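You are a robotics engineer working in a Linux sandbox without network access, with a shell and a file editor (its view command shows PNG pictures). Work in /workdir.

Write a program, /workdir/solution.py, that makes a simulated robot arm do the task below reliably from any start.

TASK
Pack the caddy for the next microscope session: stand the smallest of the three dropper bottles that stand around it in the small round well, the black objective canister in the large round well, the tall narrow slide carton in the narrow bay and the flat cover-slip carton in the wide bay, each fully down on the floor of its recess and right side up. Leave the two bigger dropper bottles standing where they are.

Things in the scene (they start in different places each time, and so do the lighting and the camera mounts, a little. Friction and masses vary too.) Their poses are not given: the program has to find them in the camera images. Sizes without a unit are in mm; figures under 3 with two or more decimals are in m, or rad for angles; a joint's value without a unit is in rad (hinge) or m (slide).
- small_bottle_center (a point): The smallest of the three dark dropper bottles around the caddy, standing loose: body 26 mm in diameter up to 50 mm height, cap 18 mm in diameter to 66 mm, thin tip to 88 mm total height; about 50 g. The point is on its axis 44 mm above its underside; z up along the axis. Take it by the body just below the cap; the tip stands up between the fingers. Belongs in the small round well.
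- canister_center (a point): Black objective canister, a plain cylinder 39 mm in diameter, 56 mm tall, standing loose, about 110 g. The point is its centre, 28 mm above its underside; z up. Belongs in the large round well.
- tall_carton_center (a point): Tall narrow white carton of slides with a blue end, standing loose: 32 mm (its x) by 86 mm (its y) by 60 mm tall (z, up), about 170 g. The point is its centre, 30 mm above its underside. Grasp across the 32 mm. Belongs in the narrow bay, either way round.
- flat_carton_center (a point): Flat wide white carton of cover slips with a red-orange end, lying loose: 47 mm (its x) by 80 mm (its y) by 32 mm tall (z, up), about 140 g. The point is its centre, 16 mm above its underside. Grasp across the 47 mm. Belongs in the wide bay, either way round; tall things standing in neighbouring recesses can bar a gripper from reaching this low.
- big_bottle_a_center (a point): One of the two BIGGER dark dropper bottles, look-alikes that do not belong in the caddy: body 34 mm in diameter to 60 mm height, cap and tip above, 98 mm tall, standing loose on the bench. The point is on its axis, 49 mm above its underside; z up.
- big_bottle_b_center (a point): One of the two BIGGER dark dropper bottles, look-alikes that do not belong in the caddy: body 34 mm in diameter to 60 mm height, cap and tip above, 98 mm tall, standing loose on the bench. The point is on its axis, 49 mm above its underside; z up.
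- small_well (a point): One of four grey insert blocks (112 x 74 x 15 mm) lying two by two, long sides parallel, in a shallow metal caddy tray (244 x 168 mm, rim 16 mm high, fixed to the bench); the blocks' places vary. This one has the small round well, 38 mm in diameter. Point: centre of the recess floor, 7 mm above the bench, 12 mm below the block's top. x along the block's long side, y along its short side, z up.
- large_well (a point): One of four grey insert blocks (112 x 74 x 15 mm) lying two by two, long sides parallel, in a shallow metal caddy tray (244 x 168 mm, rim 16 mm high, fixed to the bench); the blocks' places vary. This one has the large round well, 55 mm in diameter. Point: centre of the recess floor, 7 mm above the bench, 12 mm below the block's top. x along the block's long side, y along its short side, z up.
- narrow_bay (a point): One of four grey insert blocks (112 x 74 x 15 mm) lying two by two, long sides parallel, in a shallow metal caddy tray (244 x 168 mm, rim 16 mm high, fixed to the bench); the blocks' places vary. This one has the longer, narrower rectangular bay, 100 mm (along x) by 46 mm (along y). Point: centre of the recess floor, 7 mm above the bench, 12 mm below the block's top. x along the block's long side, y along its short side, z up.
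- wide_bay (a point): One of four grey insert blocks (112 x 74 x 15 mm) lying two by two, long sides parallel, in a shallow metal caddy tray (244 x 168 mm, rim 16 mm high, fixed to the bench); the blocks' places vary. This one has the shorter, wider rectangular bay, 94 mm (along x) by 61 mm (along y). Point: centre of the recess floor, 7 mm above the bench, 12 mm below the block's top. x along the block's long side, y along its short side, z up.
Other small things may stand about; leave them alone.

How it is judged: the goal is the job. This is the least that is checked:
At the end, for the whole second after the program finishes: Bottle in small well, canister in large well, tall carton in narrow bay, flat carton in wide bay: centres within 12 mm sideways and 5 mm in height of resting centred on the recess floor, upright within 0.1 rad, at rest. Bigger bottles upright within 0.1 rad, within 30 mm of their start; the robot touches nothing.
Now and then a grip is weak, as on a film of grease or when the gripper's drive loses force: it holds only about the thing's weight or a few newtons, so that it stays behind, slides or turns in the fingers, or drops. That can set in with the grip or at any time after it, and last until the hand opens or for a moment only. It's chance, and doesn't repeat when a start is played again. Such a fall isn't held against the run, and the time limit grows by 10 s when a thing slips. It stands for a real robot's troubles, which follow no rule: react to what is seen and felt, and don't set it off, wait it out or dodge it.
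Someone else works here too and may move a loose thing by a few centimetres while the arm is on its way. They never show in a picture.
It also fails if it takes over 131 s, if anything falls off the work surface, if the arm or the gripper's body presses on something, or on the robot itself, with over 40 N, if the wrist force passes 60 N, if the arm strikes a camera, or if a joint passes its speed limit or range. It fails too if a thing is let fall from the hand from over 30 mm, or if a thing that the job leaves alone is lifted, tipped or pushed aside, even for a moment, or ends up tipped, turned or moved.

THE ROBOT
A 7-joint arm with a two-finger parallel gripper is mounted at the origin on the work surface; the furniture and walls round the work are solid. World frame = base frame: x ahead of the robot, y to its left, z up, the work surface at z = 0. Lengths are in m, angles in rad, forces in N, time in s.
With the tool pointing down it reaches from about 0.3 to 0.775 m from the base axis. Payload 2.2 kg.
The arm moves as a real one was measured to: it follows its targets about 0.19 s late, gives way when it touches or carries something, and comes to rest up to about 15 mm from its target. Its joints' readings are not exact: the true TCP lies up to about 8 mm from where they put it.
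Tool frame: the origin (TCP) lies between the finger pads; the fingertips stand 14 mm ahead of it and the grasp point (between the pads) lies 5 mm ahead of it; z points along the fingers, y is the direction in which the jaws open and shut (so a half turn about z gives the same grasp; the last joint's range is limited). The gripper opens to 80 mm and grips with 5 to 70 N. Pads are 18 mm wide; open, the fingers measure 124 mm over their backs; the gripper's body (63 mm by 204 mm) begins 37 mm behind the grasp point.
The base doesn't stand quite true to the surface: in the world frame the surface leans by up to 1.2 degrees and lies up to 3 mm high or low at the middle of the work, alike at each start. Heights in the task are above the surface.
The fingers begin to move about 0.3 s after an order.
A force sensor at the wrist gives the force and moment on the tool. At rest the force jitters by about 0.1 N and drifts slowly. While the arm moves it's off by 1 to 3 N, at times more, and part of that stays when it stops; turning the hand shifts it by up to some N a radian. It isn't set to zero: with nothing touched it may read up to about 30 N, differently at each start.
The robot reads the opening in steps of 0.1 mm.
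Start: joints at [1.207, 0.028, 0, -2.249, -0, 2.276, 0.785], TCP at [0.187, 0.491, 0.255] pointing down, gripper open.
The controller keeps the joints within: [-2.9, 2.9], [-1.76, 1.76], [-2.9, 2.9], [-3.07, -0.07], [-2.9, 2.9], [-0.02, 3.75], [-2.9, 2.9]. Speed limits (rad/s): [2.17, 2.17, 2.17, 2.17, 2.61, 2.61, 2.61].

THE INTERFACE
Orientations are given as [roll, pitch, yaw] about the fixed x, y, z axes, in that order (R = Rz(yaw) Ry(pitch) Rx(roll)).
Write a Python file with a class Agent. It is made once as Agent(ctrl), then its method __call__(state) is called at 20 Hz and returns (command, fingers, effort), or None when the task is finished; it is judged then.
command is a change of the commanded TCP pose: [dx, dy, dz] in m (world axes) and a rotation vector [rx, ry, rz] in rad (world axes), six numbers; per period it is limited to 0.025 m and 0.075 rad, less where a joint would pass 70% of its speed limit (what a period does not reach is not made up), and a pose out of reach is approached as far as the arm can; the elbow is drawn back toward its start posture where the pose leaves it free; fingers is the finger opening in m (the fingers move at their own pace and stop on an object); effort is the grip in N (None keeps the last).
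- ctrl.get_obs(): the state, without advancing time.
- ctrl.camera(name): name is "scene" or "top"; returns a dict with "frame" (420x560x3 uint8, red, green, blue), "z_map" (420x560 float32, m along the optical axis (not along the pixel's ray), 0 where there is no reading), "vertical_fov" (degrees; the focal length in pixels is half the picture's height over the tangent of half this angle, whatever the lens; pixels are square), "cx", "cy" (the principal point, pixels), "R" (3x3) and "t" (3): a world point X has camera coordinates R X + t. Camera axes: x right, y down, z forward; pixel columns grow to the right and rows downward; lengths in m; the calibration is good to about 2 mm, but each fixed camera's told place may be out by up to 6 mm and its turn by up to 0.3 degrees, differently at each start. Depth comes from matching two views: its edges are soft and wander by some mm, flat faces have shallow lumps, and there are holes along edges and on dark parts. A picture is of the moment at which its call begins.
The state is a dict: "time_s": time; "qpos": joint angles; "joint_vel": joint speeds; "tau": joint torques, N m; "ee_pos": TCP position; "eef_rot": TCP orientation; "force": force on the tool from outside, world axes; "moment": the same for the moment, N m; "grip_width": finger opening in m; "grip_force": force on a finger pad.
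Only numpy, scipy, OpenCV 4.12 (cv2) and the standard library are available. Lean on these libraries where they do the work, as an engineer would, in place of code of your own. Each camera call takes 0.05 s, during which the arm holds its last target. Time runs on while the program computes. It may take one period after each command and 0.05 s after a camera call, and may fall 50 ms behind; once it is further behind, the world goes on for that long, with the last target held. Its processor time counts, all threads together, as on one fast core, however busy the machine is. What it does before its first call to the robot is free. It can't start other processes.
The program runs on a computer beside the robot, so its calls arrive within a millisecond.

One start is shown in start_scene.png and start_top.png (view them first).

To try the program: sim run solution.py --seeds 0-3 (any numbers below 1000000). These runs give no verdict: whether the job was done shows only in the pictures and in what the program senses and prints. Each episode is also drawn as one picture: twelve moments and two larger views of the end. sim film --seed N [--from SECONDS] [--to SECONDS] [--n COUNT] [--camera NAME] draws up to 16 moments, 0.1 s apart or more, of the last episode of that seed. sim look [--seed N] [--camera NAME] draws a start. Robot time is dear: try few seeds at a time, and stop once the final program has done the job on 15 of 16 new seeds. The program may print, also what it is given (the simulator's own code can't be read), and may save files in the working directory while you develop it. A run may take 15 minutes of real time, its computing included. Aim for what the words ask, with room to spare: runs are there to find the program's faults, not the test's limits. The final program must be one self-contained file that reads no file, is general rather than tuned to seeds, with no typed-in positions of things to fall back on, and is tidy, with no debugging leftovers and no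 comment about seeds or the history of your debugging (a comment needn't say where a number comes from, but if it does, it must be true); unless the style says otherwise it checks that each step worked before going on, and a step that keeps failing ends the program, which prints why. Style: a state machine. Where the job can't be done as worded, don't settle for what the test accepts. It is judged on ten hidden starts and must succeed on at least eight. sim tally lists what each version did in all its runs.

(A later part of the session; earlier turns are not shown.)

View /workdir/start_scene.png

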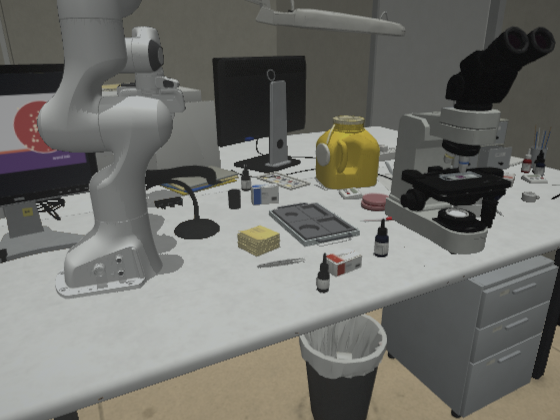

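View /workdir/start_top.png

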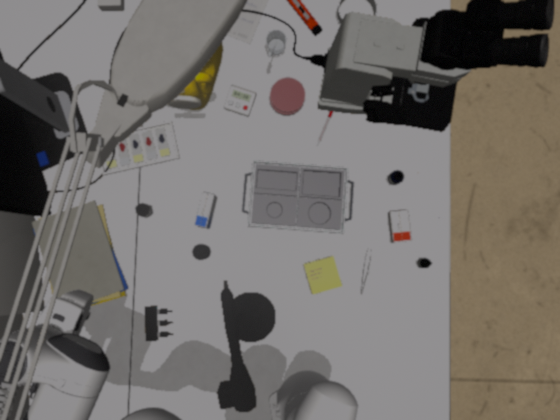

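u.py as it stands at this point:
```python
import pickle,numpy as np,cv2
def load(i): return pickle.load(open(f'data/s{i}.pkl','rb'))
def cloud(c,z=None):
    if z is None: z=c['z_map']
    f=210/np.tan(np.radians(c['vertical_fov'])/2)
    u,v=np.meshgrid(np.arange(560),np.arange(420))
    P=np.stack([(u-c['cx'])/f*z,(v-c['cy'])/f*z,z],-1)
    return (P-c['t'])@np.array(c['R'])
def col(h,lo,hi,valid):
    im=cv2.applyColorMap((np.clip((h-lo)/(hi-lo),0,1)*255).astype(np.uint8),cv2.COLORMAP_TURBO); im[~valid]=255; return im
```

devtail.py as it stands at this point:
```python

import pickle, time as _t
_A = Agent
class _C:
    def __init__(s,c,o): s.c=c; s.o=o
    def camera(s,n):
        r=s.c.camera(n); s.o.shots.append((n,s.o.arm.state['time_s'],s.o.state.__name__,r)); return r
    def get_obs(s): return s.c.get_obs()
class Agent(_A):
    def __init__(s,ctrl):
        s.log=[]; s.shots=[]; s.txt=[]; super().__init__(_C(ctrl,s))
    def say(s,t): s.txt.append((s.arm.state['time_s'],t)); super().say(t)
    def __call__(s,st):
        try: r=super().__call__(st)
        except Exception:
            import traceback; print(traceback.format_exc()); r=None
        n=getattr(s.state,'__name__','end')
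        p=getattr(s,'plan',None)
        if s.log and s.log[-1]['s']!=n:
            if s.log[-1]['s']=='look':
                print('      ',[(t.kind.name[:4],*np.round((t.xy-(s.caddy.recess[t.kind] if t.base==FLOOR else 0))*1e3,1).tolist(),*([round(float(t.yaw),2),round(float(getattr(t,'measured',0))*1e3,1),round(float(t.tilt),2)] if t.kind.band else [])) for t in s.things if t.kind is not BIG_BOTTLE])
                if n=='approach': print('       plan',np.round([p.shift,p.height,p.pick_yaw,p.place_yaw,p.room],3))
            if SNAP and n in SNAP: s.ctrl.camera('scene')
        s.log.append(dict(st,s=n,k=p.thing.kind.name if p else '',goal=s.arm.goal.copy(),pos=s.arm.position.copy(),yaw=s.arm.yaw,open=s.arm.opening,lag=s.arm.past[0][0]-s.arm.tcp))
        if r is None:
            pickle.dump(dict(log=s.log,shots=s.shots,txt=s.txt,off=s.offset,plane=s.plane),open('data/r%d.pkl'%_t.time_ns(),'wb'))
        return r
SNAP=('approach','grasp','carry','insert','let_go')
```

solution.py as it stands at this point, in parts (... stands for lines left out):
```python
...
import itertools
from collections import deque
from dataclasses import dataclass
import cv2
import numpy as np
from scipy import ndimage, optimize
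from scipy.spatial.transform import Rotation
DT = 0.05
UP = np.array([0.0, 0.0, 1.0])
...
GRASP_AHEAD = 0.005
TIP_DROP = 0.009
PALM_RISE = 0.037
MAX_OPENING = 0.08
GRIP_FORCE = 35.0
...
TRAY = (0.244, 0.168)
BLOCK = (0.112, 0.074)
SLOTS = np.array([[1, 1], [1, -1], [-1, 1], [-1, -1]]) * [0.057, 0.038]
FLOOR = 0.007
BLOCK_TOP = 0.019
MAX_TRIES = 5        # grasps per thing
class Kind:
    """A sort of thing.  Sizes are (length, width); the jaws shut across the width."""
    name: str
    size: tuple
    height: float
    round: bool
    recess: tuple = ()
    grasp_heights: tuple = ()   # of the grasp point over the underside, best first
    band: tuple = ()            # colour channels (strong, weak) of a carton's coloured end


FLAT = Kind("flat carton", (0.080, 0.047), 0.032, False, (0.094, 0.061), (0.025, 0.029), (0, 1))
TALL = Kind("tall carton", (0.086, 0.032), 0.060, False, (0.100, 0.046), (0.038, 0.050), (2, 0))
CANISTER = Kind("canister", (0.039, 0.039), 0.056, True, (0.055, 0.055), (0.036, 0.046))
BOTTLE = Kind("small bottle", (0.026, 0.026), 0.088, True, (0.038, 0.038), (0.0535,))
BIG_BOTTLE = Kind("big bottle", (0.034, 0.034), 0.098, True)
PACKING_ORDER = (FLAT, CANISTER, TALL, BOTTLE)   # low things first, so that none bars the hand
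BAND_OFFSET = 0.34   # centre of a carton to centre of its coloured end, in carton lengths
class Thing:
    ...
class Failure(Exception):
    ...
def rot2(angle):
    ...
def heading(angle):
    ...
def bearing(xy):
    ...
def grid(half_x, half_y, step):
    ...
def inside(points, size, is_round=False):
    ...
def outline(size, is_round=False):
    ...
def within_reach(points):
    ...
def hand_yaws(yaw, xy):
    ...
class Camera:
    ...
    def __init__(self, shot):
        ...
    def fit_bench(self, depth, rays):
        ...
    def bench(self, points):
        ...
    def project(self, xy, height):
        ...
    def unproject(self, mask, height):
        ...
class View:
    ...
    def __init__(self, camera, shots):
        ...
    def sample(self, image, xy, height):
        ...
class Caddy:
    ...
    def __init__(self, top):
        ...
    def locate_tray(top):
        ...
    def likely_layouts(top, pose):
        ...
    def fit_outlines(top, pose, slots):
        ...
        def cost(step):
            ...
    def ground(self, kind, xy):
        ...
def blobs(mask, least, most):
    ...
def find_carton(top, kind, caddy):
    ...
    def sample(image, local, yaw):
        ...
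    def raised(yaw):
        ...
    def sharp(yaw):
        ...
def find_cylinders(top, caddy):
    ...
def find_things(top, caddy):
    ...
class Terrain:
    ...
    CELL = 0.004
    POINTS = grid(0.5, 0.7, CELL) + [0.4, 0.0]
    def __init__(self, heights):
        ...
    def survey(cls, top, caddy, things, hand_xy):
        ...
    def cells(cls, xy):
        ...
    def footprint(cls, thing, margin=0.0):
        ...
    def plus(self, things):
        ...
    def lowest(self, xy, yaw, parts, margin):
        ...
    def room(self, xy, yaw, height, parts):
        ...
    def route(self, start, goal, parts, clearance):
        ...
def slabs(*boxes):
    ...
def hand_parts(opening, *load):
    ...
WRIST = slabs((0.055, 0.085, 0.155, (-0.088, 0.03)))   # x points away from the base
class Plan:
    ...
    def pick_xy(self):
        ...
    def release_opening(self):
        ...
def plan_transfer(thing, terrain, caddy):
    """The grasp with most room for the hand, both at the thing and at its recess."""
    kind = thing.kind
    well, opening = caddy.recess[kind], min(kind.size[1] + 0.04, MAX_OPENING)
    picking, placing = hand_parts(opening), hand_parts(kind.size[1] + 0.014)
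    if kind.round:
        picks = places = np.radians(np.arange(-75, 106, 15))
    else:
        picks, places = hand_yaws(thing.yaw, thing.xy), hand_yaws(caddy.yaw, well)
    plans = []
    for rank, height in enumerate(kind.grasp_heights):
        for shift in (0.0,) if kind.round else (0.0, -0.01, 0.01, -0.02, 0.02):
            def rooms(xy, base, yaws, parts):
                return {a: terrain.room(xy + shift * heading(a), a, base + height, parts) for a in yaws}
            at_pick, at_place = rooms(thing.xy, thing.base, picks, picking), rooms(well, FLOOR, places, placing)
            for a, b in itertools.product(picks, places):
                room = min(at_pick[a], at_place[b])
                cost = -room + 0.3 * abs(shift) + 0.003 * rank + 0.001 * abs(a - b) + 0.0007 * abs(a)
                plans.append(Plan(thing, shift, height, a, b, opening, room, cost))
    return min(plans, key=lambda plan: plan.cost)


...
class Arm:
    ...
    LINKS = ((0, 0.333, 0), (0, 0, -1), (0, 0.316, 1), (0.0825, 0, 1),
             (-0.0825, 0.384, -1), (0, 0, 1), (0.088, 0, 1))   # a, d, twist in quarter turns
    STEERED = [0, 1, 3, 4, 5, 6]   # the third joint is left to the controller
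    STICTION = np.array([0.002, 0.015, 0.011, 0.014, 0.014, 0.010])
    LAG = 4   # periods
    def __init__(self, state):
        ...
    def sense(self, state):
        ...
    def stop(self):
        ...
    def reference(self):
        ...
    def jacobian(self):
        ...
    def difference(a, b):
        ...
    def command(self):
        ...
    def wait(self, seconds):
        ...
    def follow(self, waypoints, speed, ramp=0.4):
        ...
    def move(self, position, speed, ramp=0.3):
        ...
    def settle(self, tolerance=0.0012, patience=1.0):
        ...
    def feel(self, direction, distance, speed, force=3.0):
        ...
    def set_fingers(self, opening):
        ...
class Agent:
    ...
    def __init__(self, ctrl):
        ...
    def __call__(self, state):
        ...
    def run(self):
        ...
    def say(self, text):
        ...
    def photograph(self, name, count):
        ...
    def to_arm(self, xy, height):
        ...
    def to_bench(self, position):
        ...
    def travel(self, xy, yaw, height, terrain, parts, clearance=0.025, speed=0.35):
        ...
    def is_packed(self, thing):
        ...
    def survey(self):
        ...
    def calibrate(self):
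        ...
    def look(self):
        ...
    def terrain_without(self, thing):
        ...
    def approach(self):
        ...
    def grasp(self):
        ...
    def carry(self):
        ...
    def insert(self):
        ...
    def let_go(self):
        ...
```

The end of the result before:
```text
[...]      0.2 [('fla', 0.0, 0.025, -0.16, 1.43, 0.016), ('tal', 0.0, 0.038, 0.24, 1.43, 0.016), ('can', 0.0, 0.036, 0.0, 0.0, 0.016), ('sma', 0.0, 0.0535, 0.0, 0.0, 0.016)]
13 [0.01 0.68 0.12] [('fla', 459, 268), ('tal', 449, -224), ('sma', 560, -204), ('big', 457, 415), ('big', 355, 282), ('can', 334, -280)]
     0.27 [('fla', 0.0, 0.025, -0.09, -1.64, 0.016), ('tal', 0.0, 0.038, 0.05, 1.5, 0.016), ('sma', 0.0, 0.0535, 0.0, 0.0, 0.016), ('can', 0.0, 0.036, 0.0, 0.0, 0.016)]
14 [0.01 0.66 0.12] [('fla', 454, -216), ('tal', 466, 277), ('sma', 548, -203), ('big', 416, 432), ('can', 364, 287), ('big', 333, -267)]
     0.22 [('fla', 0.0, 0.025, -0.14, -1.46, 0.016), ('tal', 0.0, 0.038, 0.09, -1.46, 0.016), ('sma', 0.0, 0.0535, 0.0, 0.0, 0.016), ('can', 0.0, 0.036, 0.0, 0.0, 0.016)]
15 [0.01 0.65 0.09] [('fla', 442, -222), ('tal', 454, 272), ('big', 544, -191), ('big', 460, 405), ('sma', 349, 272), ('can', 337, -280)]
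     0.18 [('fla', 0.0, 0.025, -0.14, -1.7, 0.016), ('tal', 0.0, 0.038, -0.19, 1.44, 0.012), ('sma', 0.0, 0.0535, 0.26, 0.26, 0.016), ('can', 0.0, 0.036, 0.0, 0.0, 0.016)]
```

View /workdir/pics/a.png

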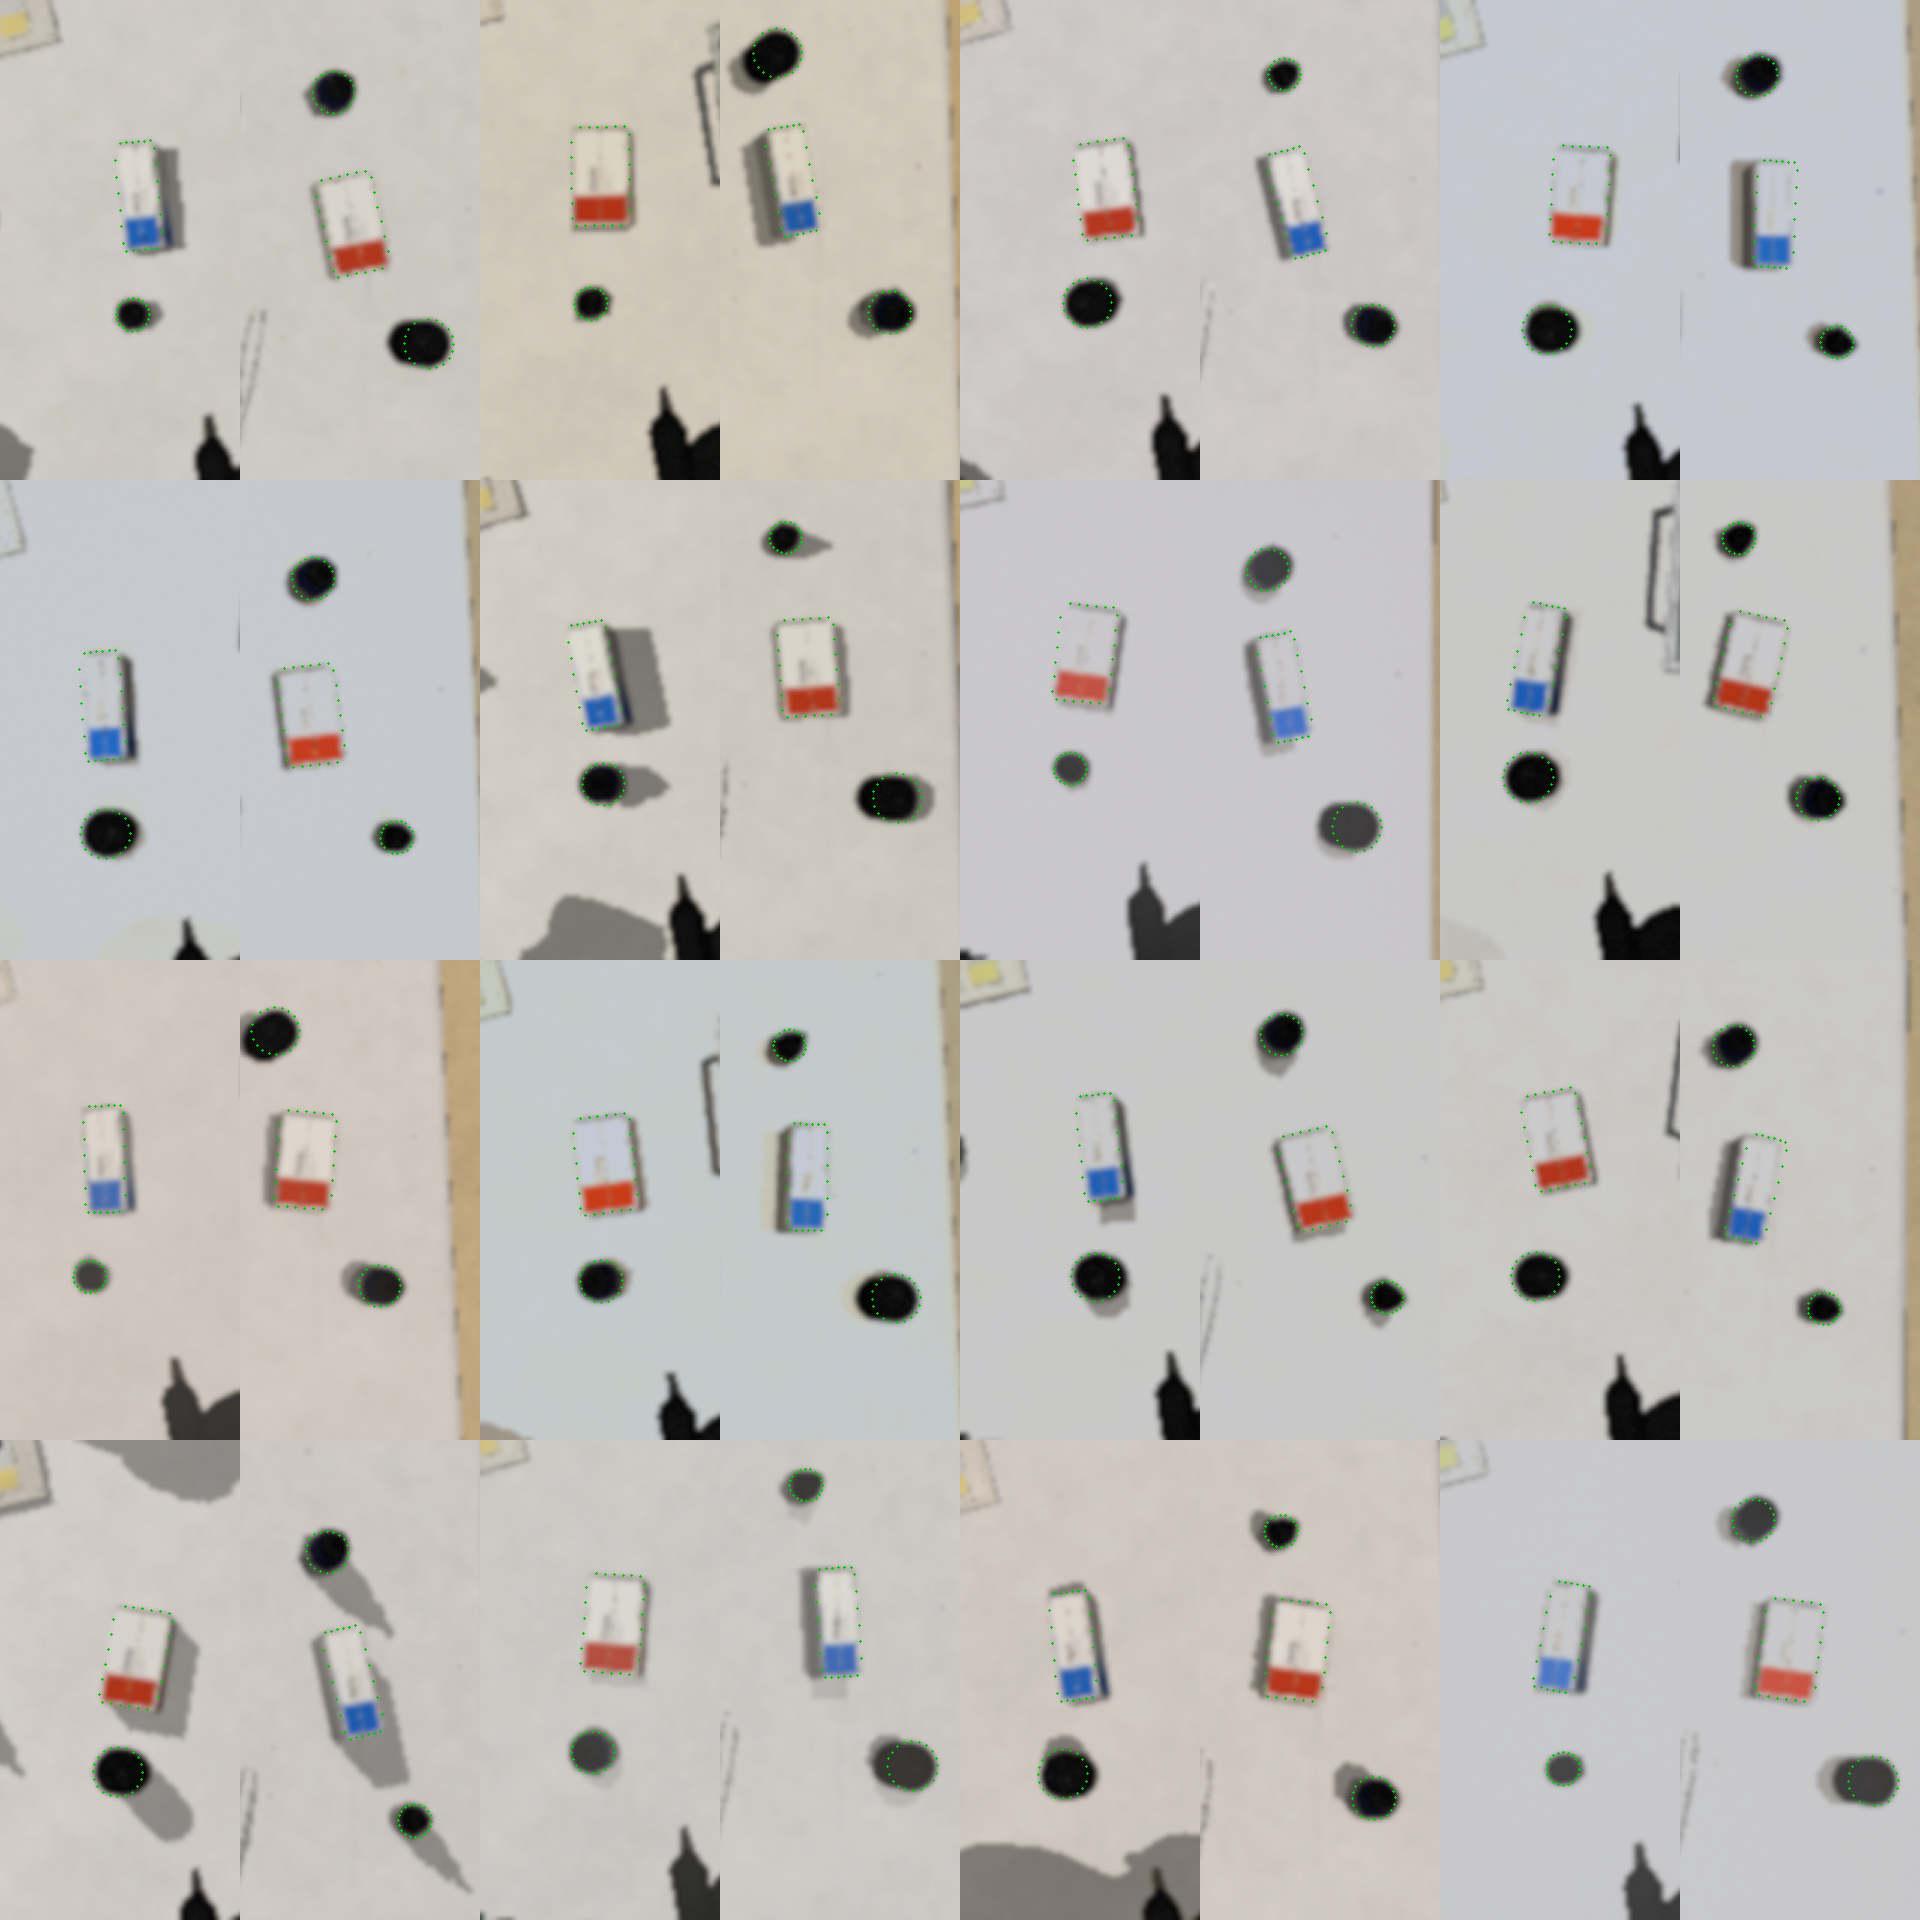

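```bash
cd /workdir; ./dr.sh 0 1
```

```text
seed 0: stopped at 111.53 s: the program stopped with an error, or used up its computing time (111.53 s, 0.63 s of it while the program computed)
  peaks (forces smoothed over 0.04 s; joint_speed as a share of its limit): {'wrist_N': 11.8, 'joint_speed': 0.7}
  printed:
    Traceback (most recent call last):
      File "/workdir/dev.py", line 813, in __call__
        pickle.dump(dict(log=s.log,shots=s.shots,txt=s.txt,off=s.offset,plane=s.plane),open('data/r%d.pkl'%_t.time_ns(),'wb'))
        ~~~~~~~~~~~^^^^^^^^^^^^^^^^^^^^^^^^^^^^^^^^^^^^^^^^^^^^^^^^^^^^^^^^^^^^^^^^^^^^^^^^^^^^^^^^^^^^^^^^^^^^^^^^^^^^^^^^^^^
    OSError: [Errno 27] File too large
      11.3 s  span 43.0
      14.9 s  span 36.6
      14.9 s  camera to arm: [-0.1 -4.5 -3.7] mm
      16.9 s  fetching the flat carton
           [('flat', 448.1, -221.0, 0.21, 1.2, 0.14), ('tall', 467.6, 264.4, 0.1, -1.2, 0.35), ('smal', 373.3, 269.5), ('cani', 351.8, -274.9)]
           plan [0.    0.025 0.209 1.423 0.016]
      28.2 s  insert [-0.2 -0.2 -0.4] True
      31.4 s  fetching the canister
           [('flat', -0.6, -4.6, 1.4, 9.0, 0.05), ('tall', 467.6, 264.4, 0.1, -1.9, 0.31), ('smal', 373.3, 269.3), ('cani', 351.7, -274.8)]
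           plan [0.    0.036 0.    0.    0.016]
      42.9 s  insert [-0.8 -0.4 -1.2] True
      46.2 s  fetching the tall carton
           [('flat', -0.6, -4.6, 1.4, 8.1, 0.03), ('tall', 467.7, 264.5, 0.1, -2.1, 0.33), ('cani', 0.7, -2.7), ('smal', 373.3, 269.3)]
           plan [-0.01   0.038  0.105  1.423  0.016]
      58.9 s  insert [-0.2  0.4 -5. ] True
      62.2 s  fetching the small bottle
           [('flat', -0.6, -4.6, 1.4, 8.3, 0.03), ('tall', 0.0, 4.2, 1.45, 3.3, 0.1), ('cani', 0.8, -2.8), ('smal', 373.3, 269.3)]
           plan [0.    0.054 0.    0.    0.016]
      68.8 s  the fingers stopped at 16 mm, not on the small bottle
      72.3 s  fetching the small bottle
           [('flat', -0.6, -4.6, 1.4, 8.6, 0.04), ('tall', -0.5, 4.3, 1.47, 3.3, 0.15), ('cani', 0.7, -2.7), ('smal', 375.8, 266.5)]
           plan [0.    0.054 0.    0.    0.016]
      78.8 s  the fingers stopped at 16 mm, not on the small bottle
      82.3 s  fetching the small bottle
           [('flat', -0.7, -4.6, 1.4, 9.1, 0.05), ('tall', 0.0, 4.2, 1.45, 3.0, 0.22), ('cani', 0.8, -2.8), ('smal', 375.9, 264.6)]
           plan [0.    0.054 0.    0.    0.016]
      88.7 s  the fingers stopped at 16 mm, not on the small bottle
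      92.3 s  fetching the small bottle
           [('flat', -0.7, -4.5, 1.4, 8.6, 0.04), ('tall', -0.1, 4.3, 1.45, 2.7, 0.18), ('cani', 0.8, -2.7), ('smal', 376.6, 263.5)]
           plan [0.    0.054 0.    0.    0.016]
      98.0 s  the fingers stopped at 16 mm, not on the small bottle
     101.6 s  fetching the small bottle
           [('flat', -0.6, -4.6, 1.4, 8.0, 0.07), ('tall', -0.1, 4.3, 1.45, 3.6, 0.12), ('cani', 0.8, -2.7), ('smal', 376.5, 261.8)]
           plan [0.    0.054 0.    0.    0.016]
     107.8 s  the fingers stopped at 16 mm, not on the small bottle
     111.3 s  giving up: the small bottle could not be packed
seed 0 drawn, picture: /workdir/pics/film_19_0.png
1 run
seed 1: stopped at 107.47 s: the program stopped with an error, or used up its computing time (107.47 s, 0.57 s of it while the program computed)
  peaks (forces smoothed over 0.04 s; joint_speed as a share of its limit): {'wrist_N': 16.51, 'joint_speed': 0.7}
  printed:
    Traceback (most recent call last):
      File "/workdir/dev.py", line 813, in __call__
        pickle.dump(dict(log=s.log,shots=s.shots,txt=s.txt,off=s.offset,plane=s.plane),open('data/r%d.pkl'%_t.time_ns(),'wb'))
        ~~~~~~~~~~~^^^^^^^^^^^^^^^^^^^^^^^^^^^^^^^^^^^^^^^^^^^^^^^^^^^^^^^^^^^^^^^^^^^^^^^^^^^^^^^^^^^^^^^^^^^^^^^^^^^^^^^^^^^
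    OSError: [Errno 27] File too large
      10.2 s  span 42.7
      13.5 s  span 36.5
      13.5 s  camera to arm: [ 7.9 -9.9  3.9] mm
      15.3 s  fetching the flat carton
           [('flat', 456.8, 264.9, 0.0, 1.0, 0.11), ('tall', 443.1, -201.4, 0.16, -1.3, 0.09), ('cani', 545.7, -193.2), ('smal', 354.0, 271.7)]
           plan [ 0.     0.025  0.    -1.436  0.016]
      26.1 s  insert [-0.8  0.1  0.4] True
      29.2 s  fetching the canister
           [('flat', 1.0, -1.7, -1.41, 7.4, 0.09), ('tall', 443.0, -201.3, 0.16, -1.3, 0.1), ('cani', 545.7, -193.2), ('smal', 354.0, 271.7)]
           plan [0.    0.036 0.    0.    0.016]
      41.2 s  insert [-1.4 -0.5 -7. ] False
      44.6 s  fetching the tall carton
           [('flat', 1.2, -1.7, -1.41, 6.6, 0.08), ('tall', 443.1, -201.5, 0.16, -1.5, 0.04), ('cani', 6.2, 2.4), ('smal', 353.9, 271.6)]
           plan [0.    0.038 0.157 1.705 0.016]
      55.7 s  insert [-0.4  0.2 -1.2] True
      59.2 s  fetching the small bottle
           [('flat', 1.2, -1.7, -1.41, 6.7, 0.06), ('tall', 0.4, -3.4, 1.71, 5.5, 0.28), ('cani', 6.2, 2.4), ('smal', 354.0, 271.7)]
           plan [0.    0.054 0.    0.    0.016]
      65.6 s  the fingers stopped at 16 mm, not on the small bottle
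      69.0 s  fetching the small bottle
           [('flat', 1.2, -1.7, -1.41, 7.3, 0.1), ('tall', 0.5, -3.5, 1.71, 4.2, 0.27), ('cani', 6.1, 2.3), ('smal', 355.4, 269.8)]
           plan [0.    0.054 0.    0.    0.016]
      75.2 s  the fingers stopped at 16 mm, not on the small bottle
      78.6 s  fetching the small bottle
           [('flat', 1.2, -1.7, -1.41, 6.4, 0.07), ('tall', 0.9, -3.4, 1.69, 4.8, 0.36), ('cani', 6.1, 2.3), ('smal', 355.0, 267.7)]
           plan [0.    0.054 0.    0.    0.016]
      84.8 s  the fingers stopped at 16 mm, not on the small bottle
      88.2 s  fetching the small bottle
           [('flat', 1.2, -1.7, -1.41, 7.1, 0.04), ('tall', 0.8, -3.3, 1.69, 4.6, 0.3), ('cani', 6.1, 2.3), ('smal', 353.7, 265.9)]
           plan [0.    0.054 0.    0.    0.016]
      93.9 s  the fingers stopped at 16 mm, not on the small bottle
      97.3 s  fetching the small bottle
           [('flat', 1.1, -1.8, -1.41, 8.0, 0.07), ('tall', 0.9, -3.3, 1.69, 4.5, 0.4), ('cani', 6.1, 2.3), ('smal', 353.1, 265.4)]
           plan [0.    0.054 0.    0.    0.016]
     103.8 s  the fingers stopped at 16 mm, not on the small bottle
     107.3 s  giving up: the small bottle could not be packed
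seed 1 drawn, picture: /workdir/pics/film_20_1.png
1 run
```

View /workdir/pics/film_19_0.png

```bash
cd /workdir; ls -la data/ep*; sim film --seed 0 --from 65.5 --to 69.5 --n 4 --camera scene; wc -l solution.py
```

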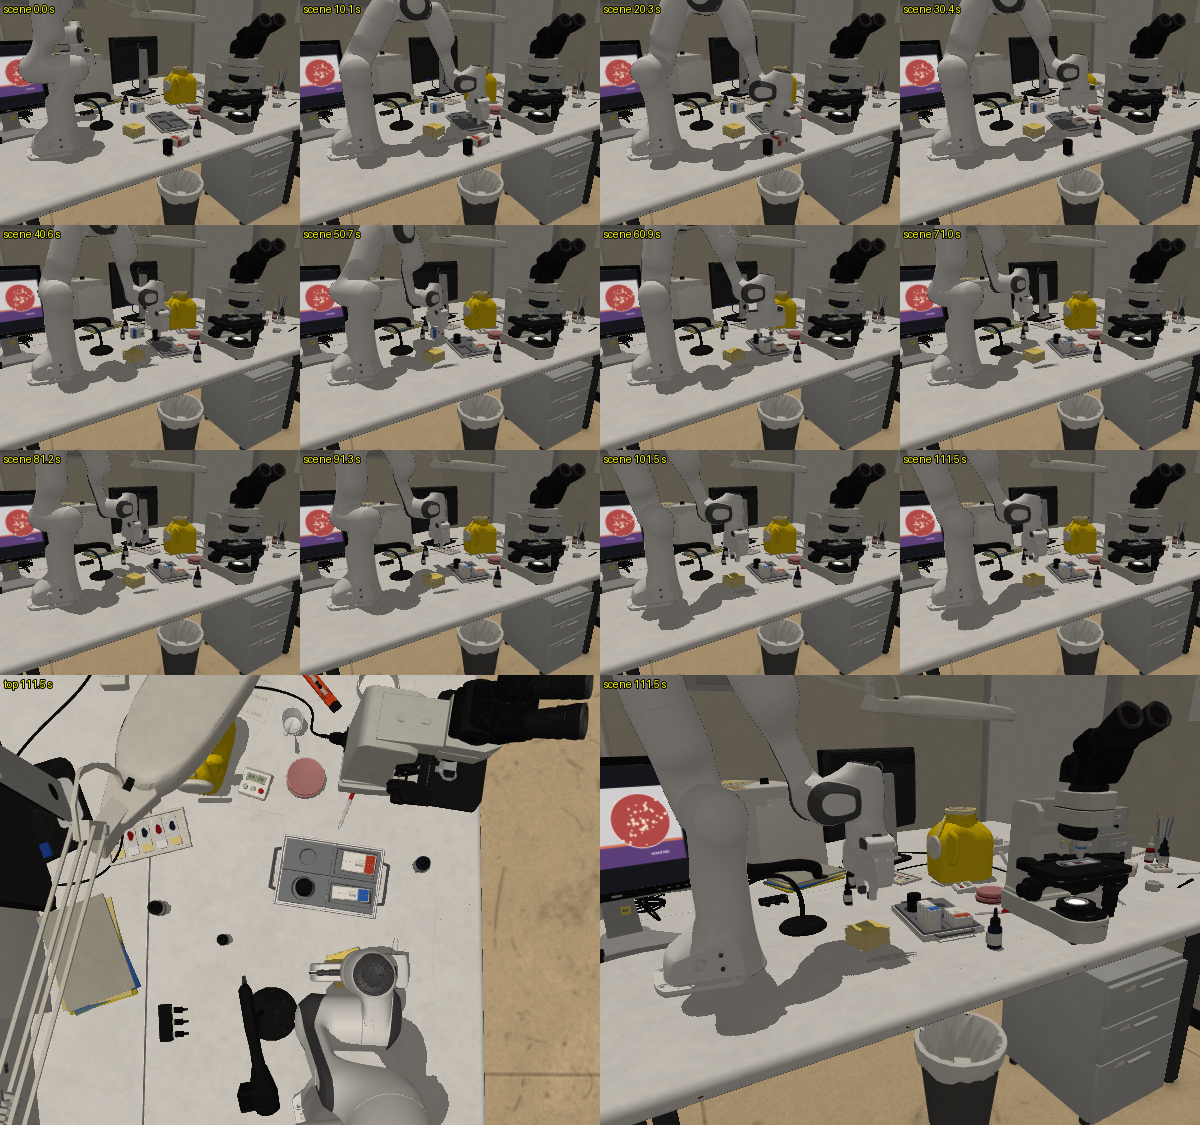

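```text
-rw-r--r-- 1 agent agent 67108864 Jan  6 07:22 data/ep0.pkl
-rw-r--r-- 1 agent agent 67108864 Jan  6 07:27 data/ep1.pkl
picture: /workdir/pics/part_0_0.png
787 solution.py
```

```bash
cd /workdir; rm data/ep*; python3 - <<'E'
s=open('devtail.py').read()
s=s.replace("s.o.state.__name__,r))","s.o.state.__name__,r))").replace('''            pickle.dump(dict(log=s.log,shots=s.shots,txt=s.txt,off=s.offset,plane=s.plane),open('data/r%d.pkl'%_t.time_ns(),'wb'))''','''            n=_t.time_ns()
            pickle.dump(dict(log=s.log,txt=s.txt,off=s.offset,plane=s.plane),open('data/r%d.pkl'%n,'wb'))
            for i in range(0,len(s.shots),35): pickle.dump(s.shots[i:i+35],open('data/q%03d.pkl'%i,'wb'))''')
open('devtail.py','w').write(s)
E
cat > dr.sh <<'E'
#!/bin/bash
cat solution.py devtail.py $EXTRA > dev.py
for s in "$@"; do sim run dev.py --seeds $s | grep -v "1 run"; f=$(ls data/r[0-9]*.pkl 2>/dev/null| tail -1); rm -rf data/ep$s; mkdir data/ep$s; [ -n "$f" ] && mv $f data/ep$s/log.pkl; mv data/q*.pkl data/ep$s/; done
E
cat >> u.py <<'E'
import glob
def ep(s):
    d=pickle.load(open(f'data/ep{s}/log.pkl','rb')); return d
def shots(s):
    return sum([pickle.load(open(f,'rb')) for f in sorted(glob.glob(f'data/ep{s}/q*.pkl'))],[])
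E
cat > pl.py <<'E'
from u import *; import sys
np.set_printoptions(precision=1,suppress=True,linewidth=200,sign=' ')
d=ep(sys.argv[1]); L=[l for l in d['log'] if float(sys.argv[2])<=l['time_s']<=float(sys.argv[3])]
for l in L[::int(sys.argv[4]) if len(sys.argv)>4 else 1]:
    p=l['pos']-d['off']; p[2]-=p[:2]@d['plane'][:2]+d['plane'][2]
    print(l['s'][:6],'%.2f'%l['time_s'],p*1e3,'lag',l['lag']*1e3,'y%.2f'%l['yaw'],'F',l['force']-L[0]['force'],'w %.1f g %.1f'%(l['grip_width']*1e3,l['grip_force']),'v%.2f'%(abs(l['joint_vel'])/[2.17,2.17,2.17,2.17,2.61,2.61,2.61]).max())
E
cat > x1.py <<'E'
object.__setattr__(BOTTLE,'grasp_heights',(0.042,))
_po=PACKING_ORDER
_look=_A.look
def look(s):
    global PACKING_ORDER,MAX_TRIES
    PACKING_ORDER=(BOTTLE,TALL);MAX_TRIES=2
    return (yield from _look(s))
_A.look=look
E
EXTRA=x1.py ./dr.sh 0; df -h . | tail -1
```

```text
seed 0: ran (48.78 s, 0.38 s of it while the program computed)
  peaks (forces smoothed over 0.04 s; joint_speed as a share of its limit): {'wrist_N': 15.09, 'joint_speed': 0.53}
  printed:
      10.6 s  span 42.9
      14.3 s  span 41.2
      14.3 s  camera to arm: [-0.5 -6.8 -3.8] mm
      16.2 s  fetching the small bottle
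           [('flat', 448.1, -220.9, 0.21, 1.1, 0.17), ('tall', 467.7, 264.5, 0.1, -1.8, 0.39), ('smal', 373.3, 269.5), ('cani', 351.8, -274.9)]
           plan [0.    0.042 0.    0.    0.016]
      28.0 s  insert [0.9 1.3 1.5] True
      31.8 s  fetching the tall carton
           [('flat', 448.1, -221.1, 0.21, 0.3, 0.16), ('tall', 467.6, 263.8, 0.09, -1.5, 0.44), ('smal', -2.6, -7.0), ('cani', 351.7, -274.8)]
           plan [0.    0.038 0.087 1.423 0.016]
      44.0 s  insert [-0.7 -0.1  1.4] True
      47.2 s  all four are seen in their recesses
           [('flat', 448.1, -220.7, 0.21, 1.0, 0.16), ('tall', -0.0, -4.2, 1.43, 2.7, 0.11), ('smal', -2.6, -7.0), ('cani', 351.7, -274.8)]
seed 0 drawn, picture: /workdir/pics/film_21_0.png
/dev/vda        252G  2.7G   79G   4% /
```

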